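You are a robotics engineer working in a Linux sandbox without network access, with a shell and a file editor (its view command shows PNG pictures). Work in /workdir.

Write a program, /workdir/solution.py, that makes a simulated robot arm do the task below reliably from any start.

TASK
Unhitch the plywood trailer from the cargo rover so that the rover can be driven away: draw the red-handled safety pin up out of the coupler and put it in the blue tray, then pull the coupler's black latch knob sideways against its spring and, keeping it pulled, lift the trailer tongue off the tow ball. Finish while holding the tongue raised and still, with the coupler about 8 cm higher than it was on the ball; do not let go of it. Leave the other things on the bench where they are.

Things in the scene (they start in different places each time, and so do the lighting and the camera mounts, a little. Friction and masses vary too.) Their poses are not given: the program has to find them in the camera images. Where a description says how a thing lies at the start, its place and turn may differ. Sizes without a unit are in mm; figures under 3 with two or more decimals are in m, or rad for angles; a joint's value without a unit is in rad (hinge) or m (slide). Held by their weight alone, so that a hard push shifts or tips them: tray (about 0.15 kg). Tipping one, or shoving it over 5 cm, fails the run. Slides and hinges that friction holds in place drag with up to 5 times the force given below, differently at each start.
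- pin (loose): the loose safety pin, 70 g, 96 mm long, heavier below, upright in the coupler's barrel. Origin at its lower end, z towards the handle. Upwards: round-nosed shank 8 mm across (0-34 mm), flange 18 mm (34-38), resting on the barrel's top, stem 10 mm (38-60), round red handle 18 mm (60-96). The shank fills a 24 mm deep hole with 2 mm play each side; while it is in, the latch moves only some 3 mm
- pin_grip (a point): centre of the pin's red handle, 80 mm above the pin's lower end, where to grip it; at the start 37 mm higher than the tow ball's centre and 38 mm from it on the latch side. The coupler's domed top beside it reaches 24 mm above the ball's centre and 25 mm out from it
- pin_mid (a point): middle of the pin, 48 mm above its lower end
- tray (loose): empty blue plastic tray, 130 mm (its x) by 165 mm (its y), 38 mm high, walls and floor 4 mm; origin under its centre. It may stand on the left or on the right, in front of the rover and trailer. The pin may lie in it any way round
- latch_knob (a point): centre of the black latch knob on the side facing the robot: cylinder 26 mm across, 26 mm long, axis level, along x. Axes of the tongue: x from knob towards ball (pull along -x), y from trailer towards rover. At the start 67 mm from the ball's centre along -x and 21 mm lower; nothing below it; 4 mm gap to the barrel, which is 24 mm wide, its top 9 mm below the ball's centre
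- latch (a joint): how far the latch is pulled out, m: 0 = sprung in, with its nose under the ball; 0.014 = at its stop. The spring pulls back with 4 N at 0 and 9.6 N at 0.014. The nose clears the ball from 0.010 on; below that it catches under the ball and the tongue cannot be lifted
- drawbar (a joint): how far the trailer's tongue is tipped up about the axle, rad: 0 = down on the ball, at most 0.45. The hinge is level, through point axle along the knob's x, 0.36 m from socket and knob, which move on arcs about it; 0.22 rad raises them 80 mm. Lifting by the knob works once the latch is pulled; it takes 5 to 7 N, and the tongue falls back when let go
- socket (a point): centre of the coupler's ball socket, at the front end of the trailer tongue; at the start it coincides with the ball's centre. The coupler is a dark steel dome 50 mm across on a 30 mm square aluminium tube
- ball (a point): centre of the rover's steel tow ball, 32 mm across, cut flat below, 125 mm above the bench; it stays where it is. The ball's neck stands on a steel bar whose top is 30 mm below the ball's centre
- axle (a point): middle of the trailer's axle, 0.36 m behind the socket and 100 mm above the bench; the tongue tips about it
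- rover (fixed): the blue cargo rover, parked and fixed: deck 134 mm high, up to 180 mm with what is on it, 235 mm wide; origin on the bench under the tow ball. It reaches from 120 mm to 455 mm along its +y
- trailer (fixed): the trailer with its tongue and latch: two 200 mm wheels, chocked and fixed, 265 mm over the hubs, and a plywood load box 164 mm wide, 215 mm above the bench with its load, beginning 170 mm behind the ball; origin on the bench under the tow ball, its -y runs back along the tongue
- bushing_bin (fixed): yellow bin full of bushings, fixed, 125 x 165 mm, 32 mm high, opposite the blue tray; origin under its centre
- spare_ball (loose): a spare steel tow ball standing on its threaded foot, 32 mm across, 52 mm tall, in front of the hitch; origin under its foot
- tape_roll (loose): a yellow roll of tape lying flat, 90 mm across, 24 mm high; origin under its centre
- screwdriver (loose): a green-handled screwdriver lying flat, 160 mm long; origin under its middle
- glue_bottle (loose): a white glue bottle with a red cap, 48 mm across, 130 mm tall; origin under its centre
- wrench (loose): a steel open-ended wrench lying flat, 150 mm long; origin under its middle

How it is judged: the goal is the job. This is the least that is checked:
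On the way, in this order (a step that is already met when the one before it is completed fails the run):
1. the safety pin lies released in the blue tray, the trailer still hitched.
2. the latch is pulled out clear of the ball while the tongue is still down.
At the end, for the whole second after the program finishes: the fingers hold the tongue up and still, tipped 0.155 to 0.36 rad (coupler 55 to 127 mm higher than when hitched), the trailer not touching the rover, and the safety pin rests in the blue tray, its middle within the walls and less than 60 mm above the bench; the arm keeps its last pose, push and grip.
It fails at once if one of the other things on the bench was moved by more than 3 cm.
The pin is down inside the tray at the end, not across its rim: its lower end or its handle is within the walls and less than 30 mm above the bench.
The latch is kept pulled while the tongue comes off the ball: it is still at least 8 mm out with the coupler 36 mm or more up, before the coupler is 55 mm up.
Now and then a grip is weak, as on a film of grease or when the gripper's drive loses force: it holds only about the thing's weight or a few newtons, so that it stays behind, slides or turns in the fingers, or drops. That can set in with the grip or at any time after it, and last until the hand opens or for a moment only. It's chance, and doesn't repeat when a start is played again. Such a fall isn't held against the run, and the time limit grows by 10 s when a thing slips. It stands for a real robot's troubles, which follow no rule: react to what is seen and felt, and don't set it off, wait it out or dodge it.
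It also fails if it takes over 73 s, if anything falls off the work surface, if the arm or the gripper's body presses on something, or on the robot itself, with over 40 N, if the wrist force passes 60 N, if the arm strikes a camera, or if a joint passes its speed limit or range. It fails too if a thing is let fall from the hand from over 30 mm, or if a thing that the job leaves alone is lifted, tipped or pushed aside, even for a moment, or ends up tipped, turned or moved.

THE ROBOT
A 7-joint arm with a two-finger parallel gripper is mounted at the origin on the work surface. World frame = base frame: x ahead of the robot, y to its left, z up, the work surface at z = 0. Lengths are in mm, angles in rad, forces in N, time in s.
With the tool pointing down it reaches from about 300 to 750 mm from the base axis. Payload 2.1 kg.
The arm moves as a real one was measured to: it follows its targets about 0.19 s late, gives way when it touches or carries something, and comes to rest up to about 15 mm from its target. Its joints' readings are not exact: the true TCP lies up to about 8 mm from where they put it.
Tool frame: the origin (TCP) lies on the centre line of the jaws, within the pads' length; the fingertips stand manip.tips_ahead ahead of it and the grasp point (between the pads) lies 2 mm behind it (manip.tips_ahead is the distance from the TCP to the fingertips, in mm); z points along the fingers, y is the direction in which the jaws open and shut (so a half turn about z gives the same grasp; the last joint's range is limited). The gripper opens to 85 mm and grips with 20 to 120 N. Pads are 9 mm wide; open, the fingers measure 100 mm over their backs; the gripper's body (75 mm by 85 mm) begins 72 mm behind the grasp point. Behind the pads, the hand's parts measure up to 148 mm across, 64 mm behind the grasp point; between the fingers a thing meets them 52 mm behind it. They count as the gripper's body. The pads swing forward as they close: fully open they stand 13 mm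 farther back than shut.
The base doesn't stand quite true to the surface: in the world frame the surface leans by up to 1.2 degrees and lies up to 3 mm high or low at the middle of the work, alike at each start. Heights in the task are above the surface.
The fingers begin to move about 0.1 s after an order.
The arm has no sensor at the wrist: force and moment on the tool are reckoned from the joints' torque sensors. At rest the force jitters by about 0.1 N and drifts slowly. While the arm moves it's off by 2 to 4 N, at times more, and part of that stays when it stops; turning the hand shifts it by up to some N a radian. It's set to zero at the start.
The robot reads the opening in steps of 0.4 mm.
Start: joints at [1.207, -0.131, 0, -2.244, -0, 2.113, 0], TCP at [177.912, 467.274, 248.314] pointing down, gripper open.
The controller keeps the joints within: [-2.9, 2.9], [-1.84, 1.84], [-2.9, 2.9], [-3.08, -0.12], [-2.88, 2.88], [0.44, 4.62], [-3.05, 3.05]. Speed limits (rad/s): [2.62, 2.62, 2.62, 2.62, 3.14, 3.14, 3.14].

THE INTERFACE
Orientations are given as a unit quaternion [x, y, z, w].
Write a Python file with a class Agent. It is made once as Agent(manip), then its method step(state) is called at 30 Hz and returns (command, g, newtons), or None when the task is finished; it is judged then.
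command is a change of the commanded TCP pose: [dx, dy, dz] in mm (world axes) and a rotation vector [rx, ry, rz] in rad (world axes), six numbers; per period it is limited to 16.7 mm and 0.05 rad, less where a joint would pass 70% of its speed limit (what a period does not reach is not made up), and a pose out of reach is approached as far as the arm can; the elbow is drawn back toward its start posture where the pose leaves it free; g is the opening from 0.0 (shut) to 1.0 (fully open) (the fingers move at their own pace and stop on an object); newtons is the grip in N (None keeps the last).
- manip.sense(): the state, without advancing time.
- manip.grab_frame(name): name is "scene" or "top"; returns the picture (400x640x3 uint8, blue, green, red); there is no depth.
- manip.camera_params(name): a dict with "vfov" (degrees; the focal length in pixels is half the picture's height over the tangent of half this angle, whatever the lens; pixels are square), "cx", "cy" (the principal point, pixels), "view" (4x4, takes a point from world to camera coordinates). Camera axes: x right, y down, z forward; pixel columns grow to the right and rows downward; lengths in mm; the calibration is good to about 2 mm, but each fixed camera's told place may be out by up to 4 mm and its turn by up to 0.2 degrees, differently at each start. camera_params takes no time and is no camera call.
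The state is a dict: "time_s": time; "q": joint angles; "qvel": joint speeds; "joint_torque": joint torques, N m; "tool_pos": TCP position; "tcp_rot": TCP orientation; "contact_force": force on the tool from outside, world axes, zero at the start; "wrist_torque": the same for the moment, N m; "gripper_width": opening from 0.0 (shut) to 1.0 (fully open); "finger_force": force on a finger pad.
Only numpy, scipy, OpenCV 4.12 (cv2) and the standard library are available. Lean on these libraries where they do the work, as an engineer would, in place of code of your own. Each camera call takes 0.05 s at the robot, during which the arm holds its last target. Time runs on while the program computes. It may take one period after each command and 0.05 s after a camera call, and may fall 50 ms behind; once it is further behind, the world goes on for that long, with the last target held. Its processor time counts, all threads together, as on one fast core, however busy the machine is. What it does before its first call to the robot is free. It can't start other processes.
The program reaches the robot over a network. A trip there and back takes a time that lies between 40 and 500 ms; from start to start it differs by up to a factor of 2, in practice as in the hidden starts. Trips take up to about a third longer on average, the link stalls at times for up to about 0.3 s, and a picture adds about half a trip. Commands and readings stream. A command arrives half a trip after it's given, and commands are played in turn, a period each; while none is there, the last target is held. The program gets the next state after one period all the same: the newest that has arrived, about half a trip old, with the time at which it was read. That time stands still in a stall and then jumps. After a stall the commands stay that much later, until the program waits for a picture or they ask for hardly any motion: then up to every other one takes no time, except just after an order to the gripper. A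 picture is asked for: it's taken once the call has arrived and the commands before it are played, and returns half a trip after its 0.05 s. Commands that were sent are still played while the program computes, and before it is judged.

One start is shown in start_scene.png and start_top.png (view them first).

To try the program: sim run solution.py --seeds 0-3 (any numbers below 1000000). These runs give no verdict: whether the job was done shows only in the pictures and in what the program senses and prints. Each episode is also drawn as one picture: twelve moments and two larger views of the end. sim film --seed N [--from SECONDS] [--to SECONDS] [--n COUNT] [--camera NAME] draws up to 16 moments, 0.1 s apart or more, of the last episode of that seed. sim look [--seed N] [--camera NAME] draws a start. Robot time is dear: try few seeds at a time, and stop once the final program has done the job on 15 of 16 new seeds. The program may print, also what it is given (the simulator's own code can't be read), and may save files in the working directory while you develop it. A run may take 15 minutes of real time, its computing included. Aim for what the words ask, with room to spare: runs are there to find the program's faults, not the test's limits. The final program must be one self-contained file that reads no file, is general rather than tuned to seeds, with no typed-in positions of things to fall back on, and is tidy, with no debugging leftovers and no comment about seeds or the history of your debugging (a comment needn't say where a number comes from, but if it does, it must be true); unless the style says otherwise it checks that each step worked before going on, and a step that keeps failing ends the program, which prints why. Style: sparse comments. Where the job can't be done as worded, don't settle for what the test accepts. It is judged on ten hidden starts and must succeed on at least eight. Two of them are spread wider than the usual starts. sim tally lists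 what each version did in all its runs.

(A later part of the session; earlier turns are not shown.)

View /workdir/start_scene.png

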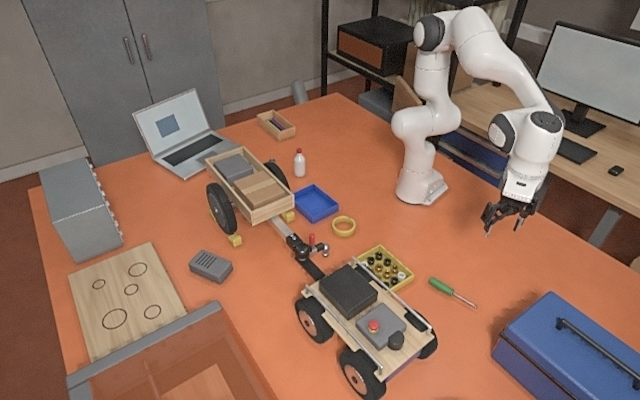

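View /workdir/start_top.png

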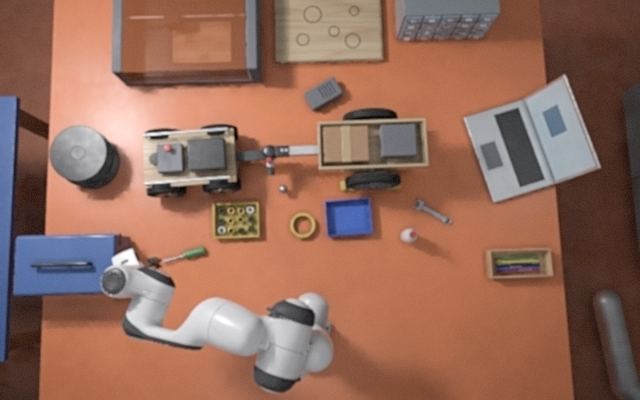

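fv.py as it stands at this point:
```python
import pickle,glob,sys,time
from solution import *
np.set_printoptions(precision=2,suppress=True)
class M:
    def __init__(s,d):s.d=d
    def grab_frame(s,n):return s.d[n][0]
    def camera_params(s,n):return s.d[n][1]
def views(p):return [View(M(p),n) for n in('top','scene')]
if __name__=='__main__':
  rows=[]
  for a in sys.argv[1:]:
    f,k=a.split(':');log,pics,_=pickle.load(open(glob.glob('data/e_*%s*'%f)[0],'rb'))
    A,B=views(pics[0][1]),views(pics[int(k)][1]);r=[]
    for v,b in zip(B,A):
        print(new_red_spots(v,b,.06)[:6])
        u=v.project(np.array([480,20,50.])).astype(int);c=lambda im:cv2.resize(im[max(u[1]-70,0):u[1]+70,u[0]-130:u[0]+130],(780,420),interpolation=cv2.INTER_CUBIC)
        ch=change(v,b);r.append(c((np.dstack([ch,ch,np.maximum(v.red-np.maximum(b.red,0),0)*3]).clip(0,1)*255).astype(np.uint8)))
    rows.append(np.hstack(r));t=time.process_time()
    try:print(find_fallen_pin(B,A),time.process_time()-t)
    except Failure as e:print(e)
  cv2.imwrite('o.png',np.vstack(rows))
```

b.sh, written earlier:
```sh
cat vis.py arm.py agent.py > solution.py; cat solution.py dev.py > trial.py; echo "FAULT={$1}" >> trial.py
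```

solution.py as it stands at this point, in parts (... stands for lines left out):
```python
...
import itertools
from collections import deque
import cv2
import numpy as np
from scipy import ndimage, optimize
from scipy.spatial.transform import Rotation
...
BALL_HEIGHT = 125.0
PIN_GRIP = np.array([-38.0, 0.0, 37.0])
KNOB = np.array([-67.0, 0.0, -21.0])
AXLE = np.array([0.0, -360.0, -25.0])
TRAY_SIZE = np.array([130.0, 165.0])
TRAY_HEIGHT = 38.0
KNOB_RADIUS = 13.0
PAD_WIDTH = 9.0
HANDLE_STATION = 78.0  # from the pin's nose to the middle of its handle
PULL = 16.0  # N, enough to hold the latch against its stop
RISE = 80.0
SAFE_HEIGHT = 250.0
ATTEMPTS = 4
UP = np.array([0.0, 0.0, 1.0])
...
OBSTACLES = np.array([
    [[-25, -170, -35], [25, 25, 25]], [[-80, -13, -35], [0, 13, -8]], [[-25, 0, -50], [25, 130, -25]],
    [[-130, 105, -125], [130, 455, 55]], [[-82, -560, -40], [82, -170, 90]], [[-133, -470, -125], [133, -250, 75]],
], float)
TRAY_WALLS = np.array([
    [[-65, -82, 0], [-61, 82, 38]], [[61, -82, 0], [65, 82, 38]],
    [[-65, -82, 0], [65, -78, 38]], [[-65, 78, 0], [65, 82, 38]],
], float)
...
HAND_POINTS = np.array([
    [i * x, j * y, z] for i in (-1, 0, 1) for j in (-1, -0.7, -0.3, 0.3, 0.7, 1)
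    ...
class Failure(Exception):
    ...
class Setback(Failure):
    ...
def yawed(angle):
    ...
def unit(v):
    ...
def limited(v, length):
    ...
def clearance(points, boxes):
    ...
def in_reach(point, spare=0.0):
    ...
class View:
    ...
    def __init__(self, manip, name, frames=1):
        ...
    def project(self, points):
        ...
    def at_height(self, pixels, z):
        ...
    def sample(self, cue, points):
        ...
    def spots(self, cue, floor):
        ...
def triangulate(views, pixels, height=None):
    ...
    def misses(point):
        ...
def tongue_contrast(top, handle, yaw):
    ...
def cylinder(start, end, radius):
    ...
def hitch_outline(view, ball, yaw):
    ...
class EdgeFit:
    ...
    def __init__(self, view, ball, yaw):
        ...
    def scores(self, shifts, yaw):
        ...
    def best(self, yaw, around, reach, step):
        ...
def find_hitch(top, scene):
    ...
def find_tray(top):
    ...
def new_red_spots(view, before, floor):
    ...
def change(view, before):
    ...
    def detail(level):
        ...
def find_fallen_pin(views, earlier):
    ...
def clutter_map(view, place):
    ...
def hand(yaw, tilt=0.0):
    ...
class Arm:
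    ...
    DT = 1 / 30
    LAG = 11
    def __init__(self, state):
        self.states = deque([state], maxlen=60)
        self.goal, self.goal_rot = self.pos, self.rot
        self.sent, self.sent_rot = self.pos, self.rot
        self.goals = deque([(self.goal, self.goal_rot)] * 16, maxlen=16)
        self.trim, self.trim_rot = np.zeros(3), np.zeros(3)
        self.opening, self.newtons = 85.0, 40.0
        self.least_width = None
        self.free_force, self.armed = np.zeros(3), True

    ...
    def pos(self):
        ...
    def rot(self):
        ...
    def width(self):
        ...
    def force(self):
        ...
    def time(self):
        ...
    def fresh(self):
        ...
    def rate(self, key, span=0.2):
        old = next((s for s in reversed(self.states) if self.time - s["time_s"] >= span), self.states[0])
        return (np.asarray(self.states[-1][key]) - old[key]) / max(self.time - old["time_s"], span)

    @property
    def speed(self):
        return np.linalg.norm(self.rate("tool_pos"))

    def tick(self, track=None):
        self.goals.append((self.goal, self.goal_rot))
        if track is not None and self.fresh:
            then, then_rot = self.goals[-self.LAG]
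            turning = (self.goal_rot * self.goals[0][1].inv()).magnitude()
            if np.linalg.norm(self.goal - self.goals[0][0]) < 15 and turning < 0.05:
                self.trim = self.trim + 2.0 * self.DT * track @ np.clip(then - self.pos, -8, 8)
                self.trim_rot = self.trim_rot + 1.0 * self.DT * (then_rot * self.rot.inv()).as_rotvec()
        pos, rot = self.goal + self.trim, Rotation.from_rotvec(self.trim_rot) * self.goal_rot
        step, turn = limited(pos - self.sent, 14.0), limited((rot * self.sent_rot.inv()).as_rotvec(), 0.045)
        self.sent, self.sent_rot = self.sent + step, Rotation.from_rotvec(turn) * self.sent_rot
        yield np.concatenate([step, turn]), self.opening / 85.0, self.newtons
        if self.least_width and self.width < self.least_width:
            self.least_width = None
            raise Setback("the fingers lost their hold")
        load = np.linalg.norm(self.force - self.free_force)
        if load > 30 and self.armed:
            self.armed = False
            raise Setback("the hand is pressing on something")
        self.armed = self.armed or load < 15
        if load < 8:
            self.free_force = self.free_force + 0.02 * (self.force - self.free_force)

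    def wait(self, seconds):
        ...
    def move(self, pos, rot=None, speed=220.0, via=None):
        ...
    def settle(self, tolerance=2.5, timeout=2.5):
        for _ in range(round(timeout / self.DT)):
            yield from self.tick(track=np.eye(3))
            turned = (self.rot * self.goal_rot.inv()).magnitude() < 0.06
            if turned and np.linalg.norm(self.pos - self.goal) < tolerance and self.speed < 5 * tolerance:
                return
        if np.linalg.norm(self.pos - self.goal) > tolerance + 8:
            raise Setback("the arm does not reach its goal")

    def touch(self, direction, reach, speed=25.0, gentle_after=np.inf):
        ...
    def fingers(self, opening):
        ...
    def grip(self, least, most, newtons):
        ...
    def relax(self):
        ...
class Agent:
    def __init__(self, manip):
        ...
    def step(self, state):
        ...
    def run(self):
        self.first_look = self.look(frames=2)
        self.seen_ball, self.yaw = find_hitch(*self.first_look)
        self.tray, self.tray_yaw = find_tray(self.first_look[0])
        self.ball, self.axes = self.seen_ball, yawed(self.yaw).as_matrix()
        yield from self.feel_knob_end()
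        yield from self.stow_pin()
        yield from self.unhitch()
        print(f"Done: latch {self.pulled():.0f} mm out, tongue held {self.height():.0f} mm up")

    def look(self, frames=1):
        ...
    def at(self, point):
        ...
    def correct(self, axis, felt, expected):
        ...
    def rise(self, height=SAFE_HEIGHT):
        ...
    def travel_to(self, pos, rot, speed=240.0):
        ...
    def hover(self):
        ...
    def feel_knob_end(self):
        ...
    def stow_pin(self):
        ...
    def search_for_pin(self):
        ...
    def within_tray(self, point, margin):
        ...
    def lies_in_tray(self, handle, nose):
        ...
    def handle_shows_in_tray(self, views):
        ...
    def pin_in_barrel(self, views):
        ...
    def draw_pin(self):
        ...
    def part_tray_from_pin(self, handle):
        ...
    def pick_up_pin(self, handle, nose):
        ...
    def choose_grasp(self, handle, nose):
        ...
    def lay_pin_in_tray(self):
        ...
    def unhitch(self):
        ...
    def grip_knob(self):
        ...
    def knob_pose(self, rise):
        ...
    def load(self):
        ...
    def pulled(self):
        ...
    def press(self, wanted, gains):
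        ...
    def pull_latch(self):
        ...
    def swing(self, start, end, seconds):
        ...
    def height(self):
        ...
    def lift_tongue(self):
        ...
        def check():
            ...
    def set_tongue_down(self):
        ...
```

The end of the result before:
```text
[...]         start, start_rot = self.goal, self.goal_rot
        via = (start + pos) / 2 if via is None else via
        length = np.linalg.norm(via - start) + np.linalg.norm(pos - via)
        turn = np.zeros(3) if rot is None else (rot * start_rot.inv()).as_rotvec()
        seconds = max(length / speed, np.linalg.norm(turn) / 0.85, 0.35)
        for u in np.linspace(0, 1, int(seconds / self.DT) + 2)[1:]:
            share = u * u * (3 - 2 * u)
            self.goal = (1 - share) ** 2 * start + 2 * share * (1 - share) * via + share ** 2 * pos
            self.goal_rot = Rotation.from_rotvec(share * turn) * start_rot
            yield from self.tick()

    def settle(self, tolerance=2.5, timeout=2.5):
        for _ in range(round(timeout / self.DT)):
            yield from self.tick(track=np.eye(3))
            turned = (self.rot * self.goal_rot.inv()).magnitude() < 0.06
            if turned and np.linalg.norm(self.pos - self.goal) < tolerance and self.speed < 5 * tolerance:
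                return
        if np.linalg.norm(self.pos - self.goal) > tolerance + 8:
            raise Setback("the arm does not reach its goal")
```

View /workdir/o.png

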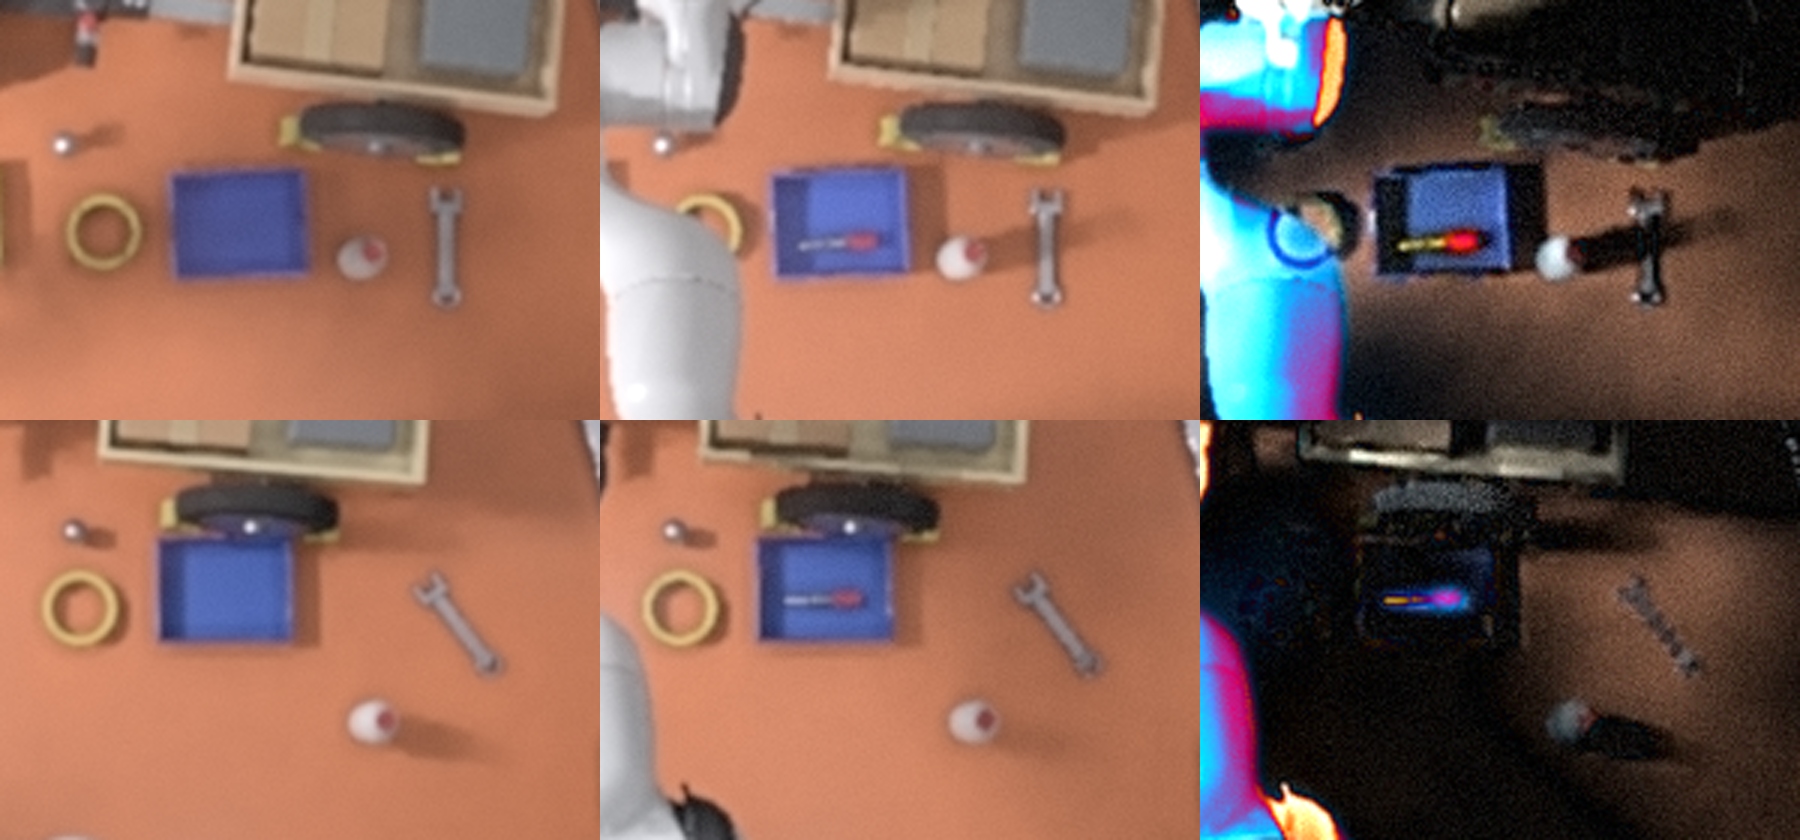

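```bash
cd /workdir; python3 - <<'E'
s=open('arm.py').read()
s=s.replace("    LAG = 11\n","    LAG = 11  # periods from a command to the reading that shows it\n")
s=s.replace("self.speed < 5 * tolerance:\n                return","self.speed < 5 * tolerance:\n                self.free_force = self.force\n                return")
s=s.replace("self.armed","self.guarding").replace("1.0 * self.DT * (then_rot","self.DT * (then_rot")
s=s.replace("    def tick(self, track=None):\n",'    def tick(self, track=None):\n        """One period; track is a matrix that picks the directions in which the trim is adjusted."""\n')
open('arm.py','w').write(s)
s=open('agent.py').read()
s=s.replace("Done: latch {self.pulled():.0f} mm out, tongue held {self.height():.0f} mm up","Done: the hand holds the knob {self.pulled():.0f} mm out and {self.height():.0f} mm up")
open('agent.py','w').write(s)
E
sh b.sh ""; md5sum solution.py; sim run solution.py --seeds 1000-1003; sim run solution.py --seeds 1004-1007
```

```text
922a4d42a1da580eff9003ebebf6a040  solution.py
seed 1000: ran (40.03 s, 0.28 s of it while the program computed)
  peaks (forces smoothed over 0.04 s; joint_speed as a share of its limit): {'wrist_N': 18.41, 'joint_speed': 0.44}
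  printed:
    Done: the hand holds the knob 17 mm out and 79 mm up
seed 1001: ran (37.25 s, 0.23 s of it while the program computed)
  peaks (forces smoothed over 0.04 s; joint_speed as a share of its limit): {'wrist_N': 18.24, 'joint_speed': 0.45}
  printed:
    Done: the hand holds the knob 17 mm out and 78 mm up
seed 1002: ran (34.51 s, 0.2 s of it while the program computed)
  peaks (forces smoothed over 0.04 s; joint_speed as a share of its limit): {'wrist_N': 18.87, 'joint_speed': 0.45}
  printed:
    Done: the hand holds the knob 17 mm out and 83 mm up
seed 1003: ran (37.09 s, 0.19 s of it while the program computed)
  peaks (forces smoothed over 0.04 s; joint_speed as a share of its limit): {'wrist_N': 18.23, 'joint_speed': 0.45}
  printed:
    Done: the hand holds the knob 17 mm out and 83 mm up
seed 1000 drawn, picture: /workdir/pics/film_31_1000.png
seed 1001 drawn, picture: /workdir/pics/film_31_1001.png
seed 1002 drawn, picture: /workdir/pics/film_31_1002.png
seed 1003 drawn, picture: /workdir/pics/film_31_1003.png
4 run
seed 1004: ran (36.9 s, 0.17 s of it while the program computed)
  peaks (forces smoothed over 0.04 s; joint_speed as a share of its limit): {'wrist_N': 19.87, 'joint_speed': 0.45}
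  printed:
    Done: the hand holds the knob 17 mm out and 82 mm up
seed 1005: ran (35.87 s, 0.15 s of it while the program computed)
  peaks (forces smoothed over 0.04 s; joint_speed as a share of its limit): {'wrist_N': 20.97, 'joint_speed': 0.45}
  printed:
    Done: the hand holds the knob 17 mm out and 88 mm up
seed 1006: ran (36.27 s, 0.2 s of it while the program computed)
  peaks (forces smoothed over 0.04 s; joint_speed as a share of its limit): {'wrist_N': 17.52, 'joint_speed': 0.43}
  printed:
    Done: the hand holds the knob 17 mm out and 79 mm up
seed 1007: ran (36.38 s, 0.14 s of it while the program computed)
  peaks (forces smoothed over 0.04 s; joint_speed as a share of its limit): {'wrist_N': 17.7, 'joint_speed': 0.45}
  printed:
    Done: the hand holds the knob 17 mm out and 82 mm up
seed 1004 drawn, picture: /workdir/pics/film_35_1004.png
seed 1005 drawn, picture: /workdir/pics/film_35_1005.png
seed 1006 drawn, picture: /workdir/pics/film_35_1006.png
seed 1007 drawn, picture: /workdir/pics/film_35_1007.png
4 run
```

```bash
cd /workdir; cat > mo.py <<'E'
import cv2,glob,sys,subprocess,numpy as np
rows=[]
for s in sys.argv[1:]:
    f=cv2.imread(glob.glob('pics/film_*_%s.png'%s)[-1])
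    st=cv2.imread(subprocess.check_output(['sim','look','--seed',s,'--camera','top'],text=True).split()[-1])
    top=f[675:,:600];sc=f[675:,600:]
    rows.append(np.hstack([cv2.resize(st,(600,375))[70:290,110:490],top[107:327,110:490],sc[120:340,130:450]]))
rows=[cv2.resize(r,None,fx=.95,fy=.95) for r in rows] if 0 else rows
cv2.imwrite('o.png',cv2.resize(np.vstack(rows),None,fx=1.15,fy=1.15,interpolation=cv2.INTER_CUBIC))
E
python3 mo.py 100{0..7}; cp o.png o2.png; sim run solution.py --seeds 1008-1011; sim run solution.py --seeds 1012-1015; python3 mo.py 1008 1009 101{0..5}
```

View /workdir/o2.png

View /workdir/o.png

```text
seed 1008: ran (36.88 s, 0.2 s of it while the program computed)
  peaks (forces smoothed over 0.04 s; joint_speed as a share of its limit): {'wrist_N': 18.25, 'joint_speed': 0.45}
  printed:
    Done: the hand holds the knob 17 mm out and 79 mm up
seed 1009: ran (35.13 s, 0.19 s of it while the program computed)
  peaks (forces smoothed over 0.04 s; joint_speed as a share of its limit): {'wrist_N': 19.26, 'joint_speed': 0.45}
  printed:
    Done: the hand holds the knob 17 mm out and 78 mm up
seed 1010: ran (34.48 s, 0.22 s of it while the program computed)
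  peaks (forces smoothed over 0.04 s; joint_speed as a share of its limit): {'wrist_N': 18.74, 'joint_speed': 0.45}
  printed:
    Done: the hand holds the knob 17 mm out and 87 mm up
seed 1011: ran (39.34 s, 0.21 s of it while the program computed)
  peaks (forces smoothed over 0.04 s; joint_speed as a share of its limit): {'wrist_N': 18.2, 'joint_speed': 0.43}
  printed:
    Done: the hand holds the knob 17 mm out and 82 mm up
seed 1008 drawn, picture: /workdir/pics/film_39_1008.png
seed 1009 drawn, picture: /workdir/pics/film_39_1009.png
seed 1010 drawn, picture: /workdir/pics/film_39_1010.png
seed 1011 drawn, picture: /workdir/pics/film_39_1011.png
4 run
seed 1012: ran (34.03 s, 0.12 s of it while the program computed)
  peaks (forces smoothed over 0.04 s; joint_speed as a share of its limit): {'wrist_N': 18.02, 'joint_speed': 0.43}
  printed:
    Done: the hand holds the knob 17 mm out and 86 mm up
seed 1013: ran (39.03 s, 0.19 s of it while the program computed)
  peaks (forces smoothed over 0.04 s; joint_speed as a share of its limit): {'wrist_N': 18.76, 'joint_speed': 0.45}
  printed:
    Done: the hand holds the knob 17 mm out and 80 mm up
seed 1014: ran (34.89 s, 0.19 s of it while the program computed)
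  peaks (forces smoothed over 0.04 s; joint_speed as a share of its limit): {'wrist_N': 19.74, 'joint_speed': 0.37}
  printed:
    Done: the hand holds the knob 17 mm out and 81 mm up
seed 1015: ran (36.85 s, 0.17 s of it while the program computed)
  peaks (forces smoothed over 0.04 s; joint_speed as a share of its limit): {'wrist_N': 17.8, 'joint_speed': 0.43}
  printed:
    Done: the hand holds the knob 16 mm out and 81 mm up
seed 1012 drawn, picture: /workdir/pics/film_43_1012.png
seed 1013 drawn, picture: /workdir/pics/film_43_1013.png
seed 1014 drawn, picture: /workdir/pics/film_43_1014.png
seed 1015 drawn, picture: /workdir/pics/film_43_1015.png
4 run
```

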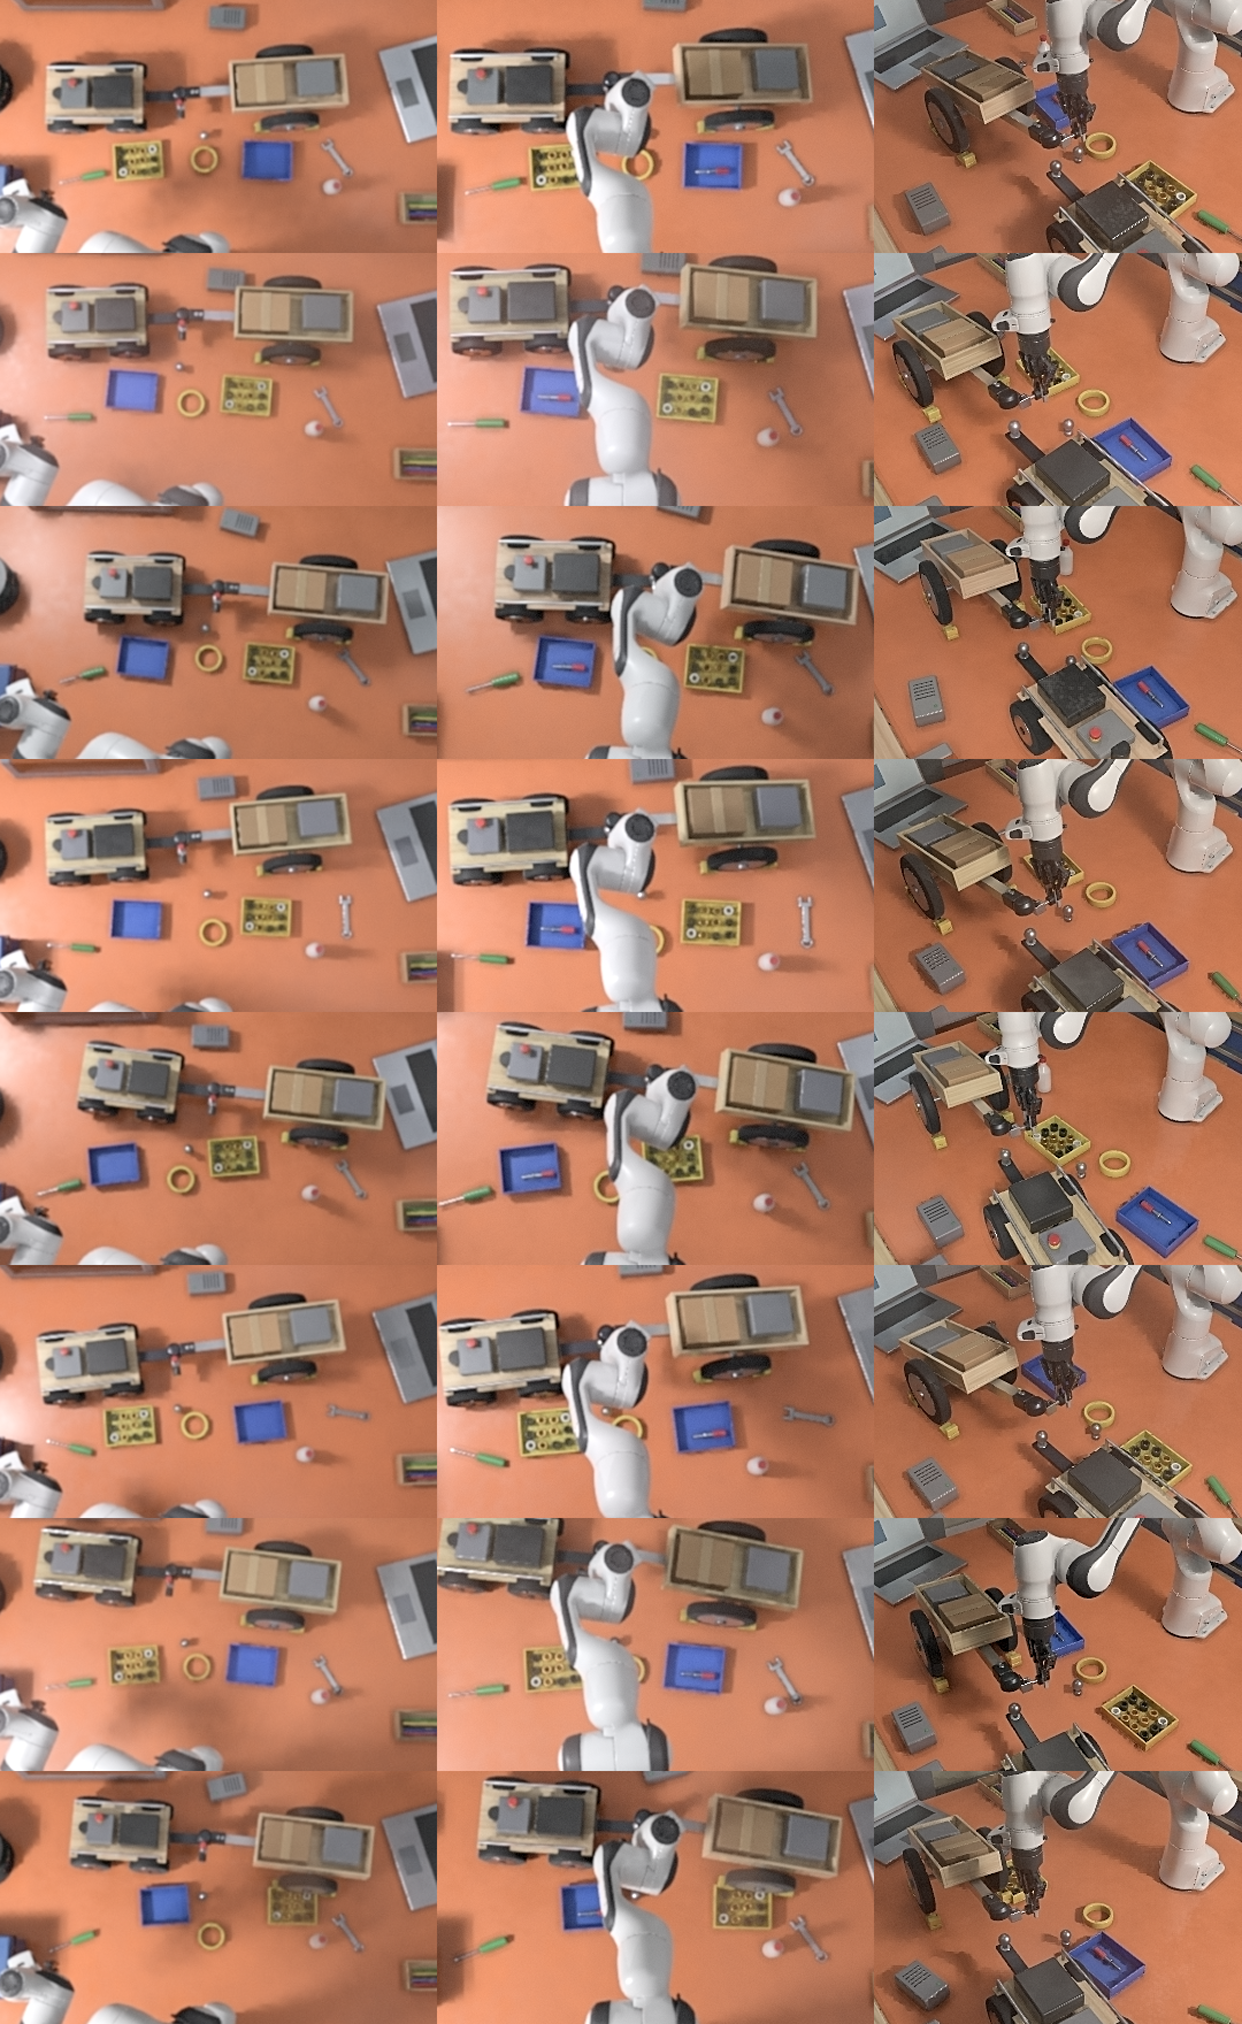

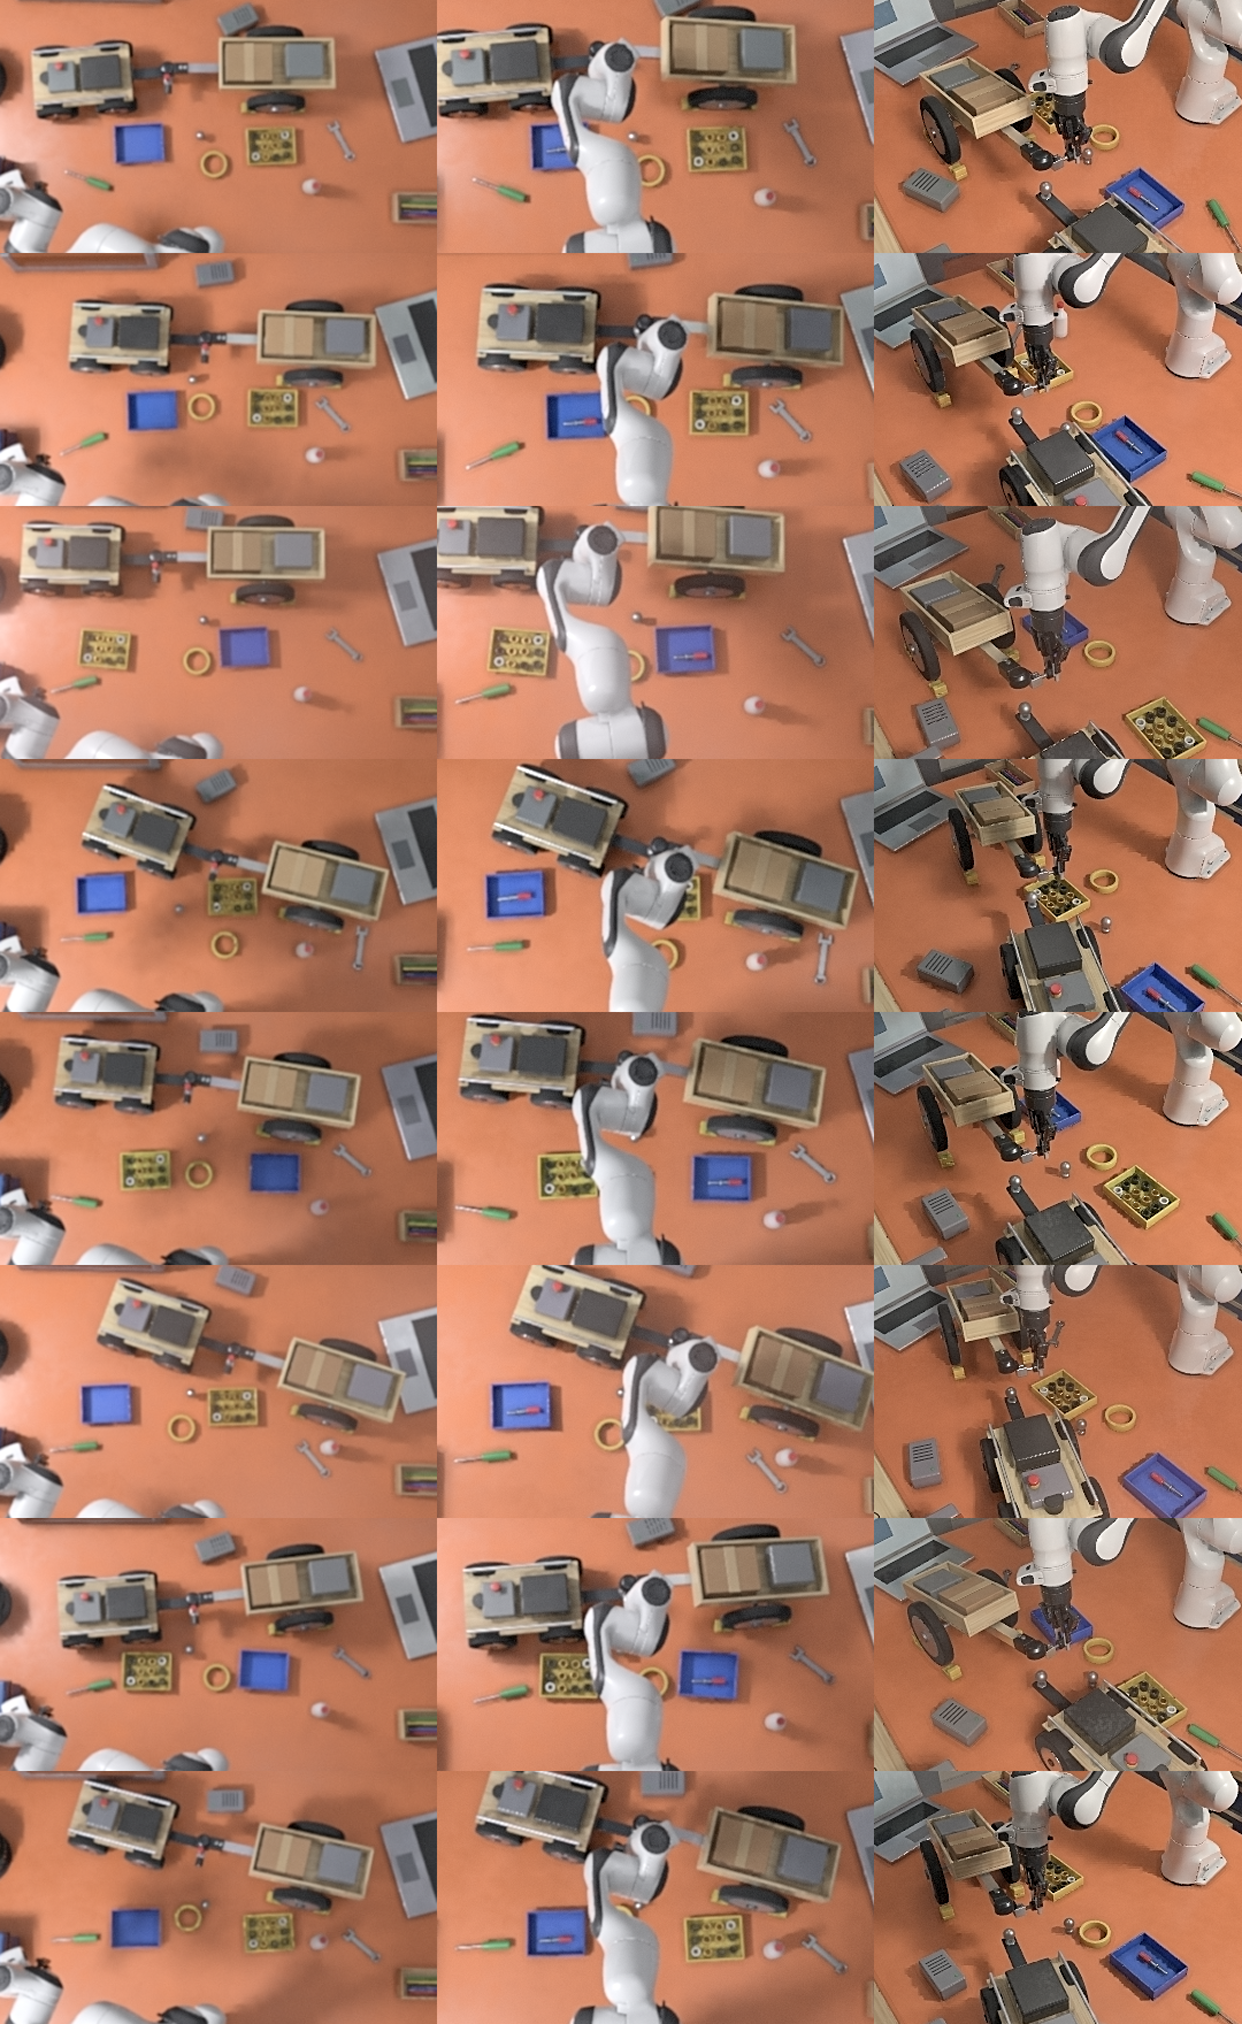

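```bash
cd /workdir; cat > stub.py <<'E'
from fv import *
log,pics,(ball,yaw)=pickle.load(open(glob.glob('data/e_*343748*')[0],'rb'))
class Mp(M):
    tips_ahead=17.
    def sense(s):return log[0]
a=Agent(Mp(pics[2][1]));a.first_look=views(pics[0][1]);a.seen_ball=a.ball=ball;a.yaw=yaw;a.axes=yawed(yaw).as_matrix();a.tray,a.tray_yaw=find_tray(a.first_look[0]);a.knob_down=104.
def run(g,name,thing=15,weak=0):
    w=a.arm.width;shut=0;prev=1;n=0
    try:
        while True:
            c,o,N=next(g);n+=1;shut+=prev>0 and o==0;prev=o;t=max(o*85,thing);w+=np.clip(t-w,-5,5)
            a.arm.states.append(dict(time_s=a.arm.time+1/30,tool_pos=a.arm.sent.copy(),tcp_rot=a.arm.sent_rot.as_quat(),gripper_width=w/85,contact_force=np.zeros(3),finger_force=0 if shut<=weak else N))
    except StopIteration as e:print(name,'ok',round(n/30,1),'s');return e.value
f=run(a.search_for_pin(),'search');print(a.lies_in_tray(*f));run(a.pick_up_pin(*f),'pick',weak=2);print('tray drawn',a.tray_drawn);run(a.lay_pin_in_tray(),'lay')
run(a.arm.move(*a.knob_pose(60)),'pose',22);a.arm.least_width=18;a.arm.opening=0;a.rest_force=np.zeros(3);run(a.set_tongue_down(),'down',22)
E
python3 stub.py; md5sum solution.py; wc -l solution.py; grep -n "open(\|seed\|pickle\|print" solution.py; sim tally | tail -40
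```

```text
search ok 0.9 s
False
The grip feels weak; gripping again
pick ok 13.7 s
tray drawn True
lay ok 9.1 s
pose ok 1.8 s
down ok 3.5 s
922a4d42a1da580eff9003ebebf6a040  solution.py
808 solution.py
447:            print("The grip feels weak; gripping again")
471:            print(f"Giving up: {reason}")
482:        print(f"Done: the hand holds the knob {self.pulled():.0f} mm out and {self.height():.0f} mm up")
538:                print(f"Pin: {trouble}")
695:                print(f"Tongue: {trouble}")
805:            print(f"Tongue: {trouble}")
versions 1-3: 8 runs
version 4, trial.py: 4 runs, on seeds 2-5; peak wrist force 20 N, highest fall 4 mm, largest shift of a thing to be left alone 0 mm
version 5, trial.py: 2 runs, on seeds 6-7; peak wrist force 19 N, highest fall 137 mm, largest shift of a thing to be left alone 0 mm
version 6, trial.py: 1 runs, on seeds 8; peak wrist force 19 N, highest fall 4 mm, largest shift of a thing to be left alone 0 mm
version 7, trial.py: 1 runs, on seeds 9; peak wrist force 18 N, highest fall 4 mm, largest shift of a thing to be left alone 0 mm
version 8, trial.py: 1 runs, on seeds 6; peak wrist force 25 N, highest fall 111 mm, largest shift of a thing to be left alone 0 mm
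version 9, trial.py: 2 runs, on seeds 10-11; peak wrist force 19 N, highest fall 44 mm, largest shift of a thing to be left alone 0 mm
version 10, trial.py: 1 runs, on seeds 7; peak wrist force 17 N, highest fall 6 mm, largest shift of a thing to be left alone 0 mm
version 11, trial.py: 2 runs, on seeds 12-13; peak wrist force 18 N, highest fall 115 mm, largest shift of a thing to be left alone 0 mm
version 12, trial.py: 1 runs, on seeds 13; peak wrist force 9 N, highest fall 139 mm, largest shift of a thing to be left alone 0 mm
version 13, trial.py: 1 runs, on seeds 13; peak wrist force 19 N, highest fall 139 mm, largest shift of a thing to be left alone 0 mm
version 14, trial.py: 3 runs, on seeds 507-508,512; peak wrist force 19 N, highest fall 4 mm, largest shift of a thing to be left alone 0 mm
version 15, solution.py as it stands: 16 runs, on seeds 1000-1015; peak wrist force 21 N, highest fall 6 mm, largest shift of a thing to be left alone 0 mm
```

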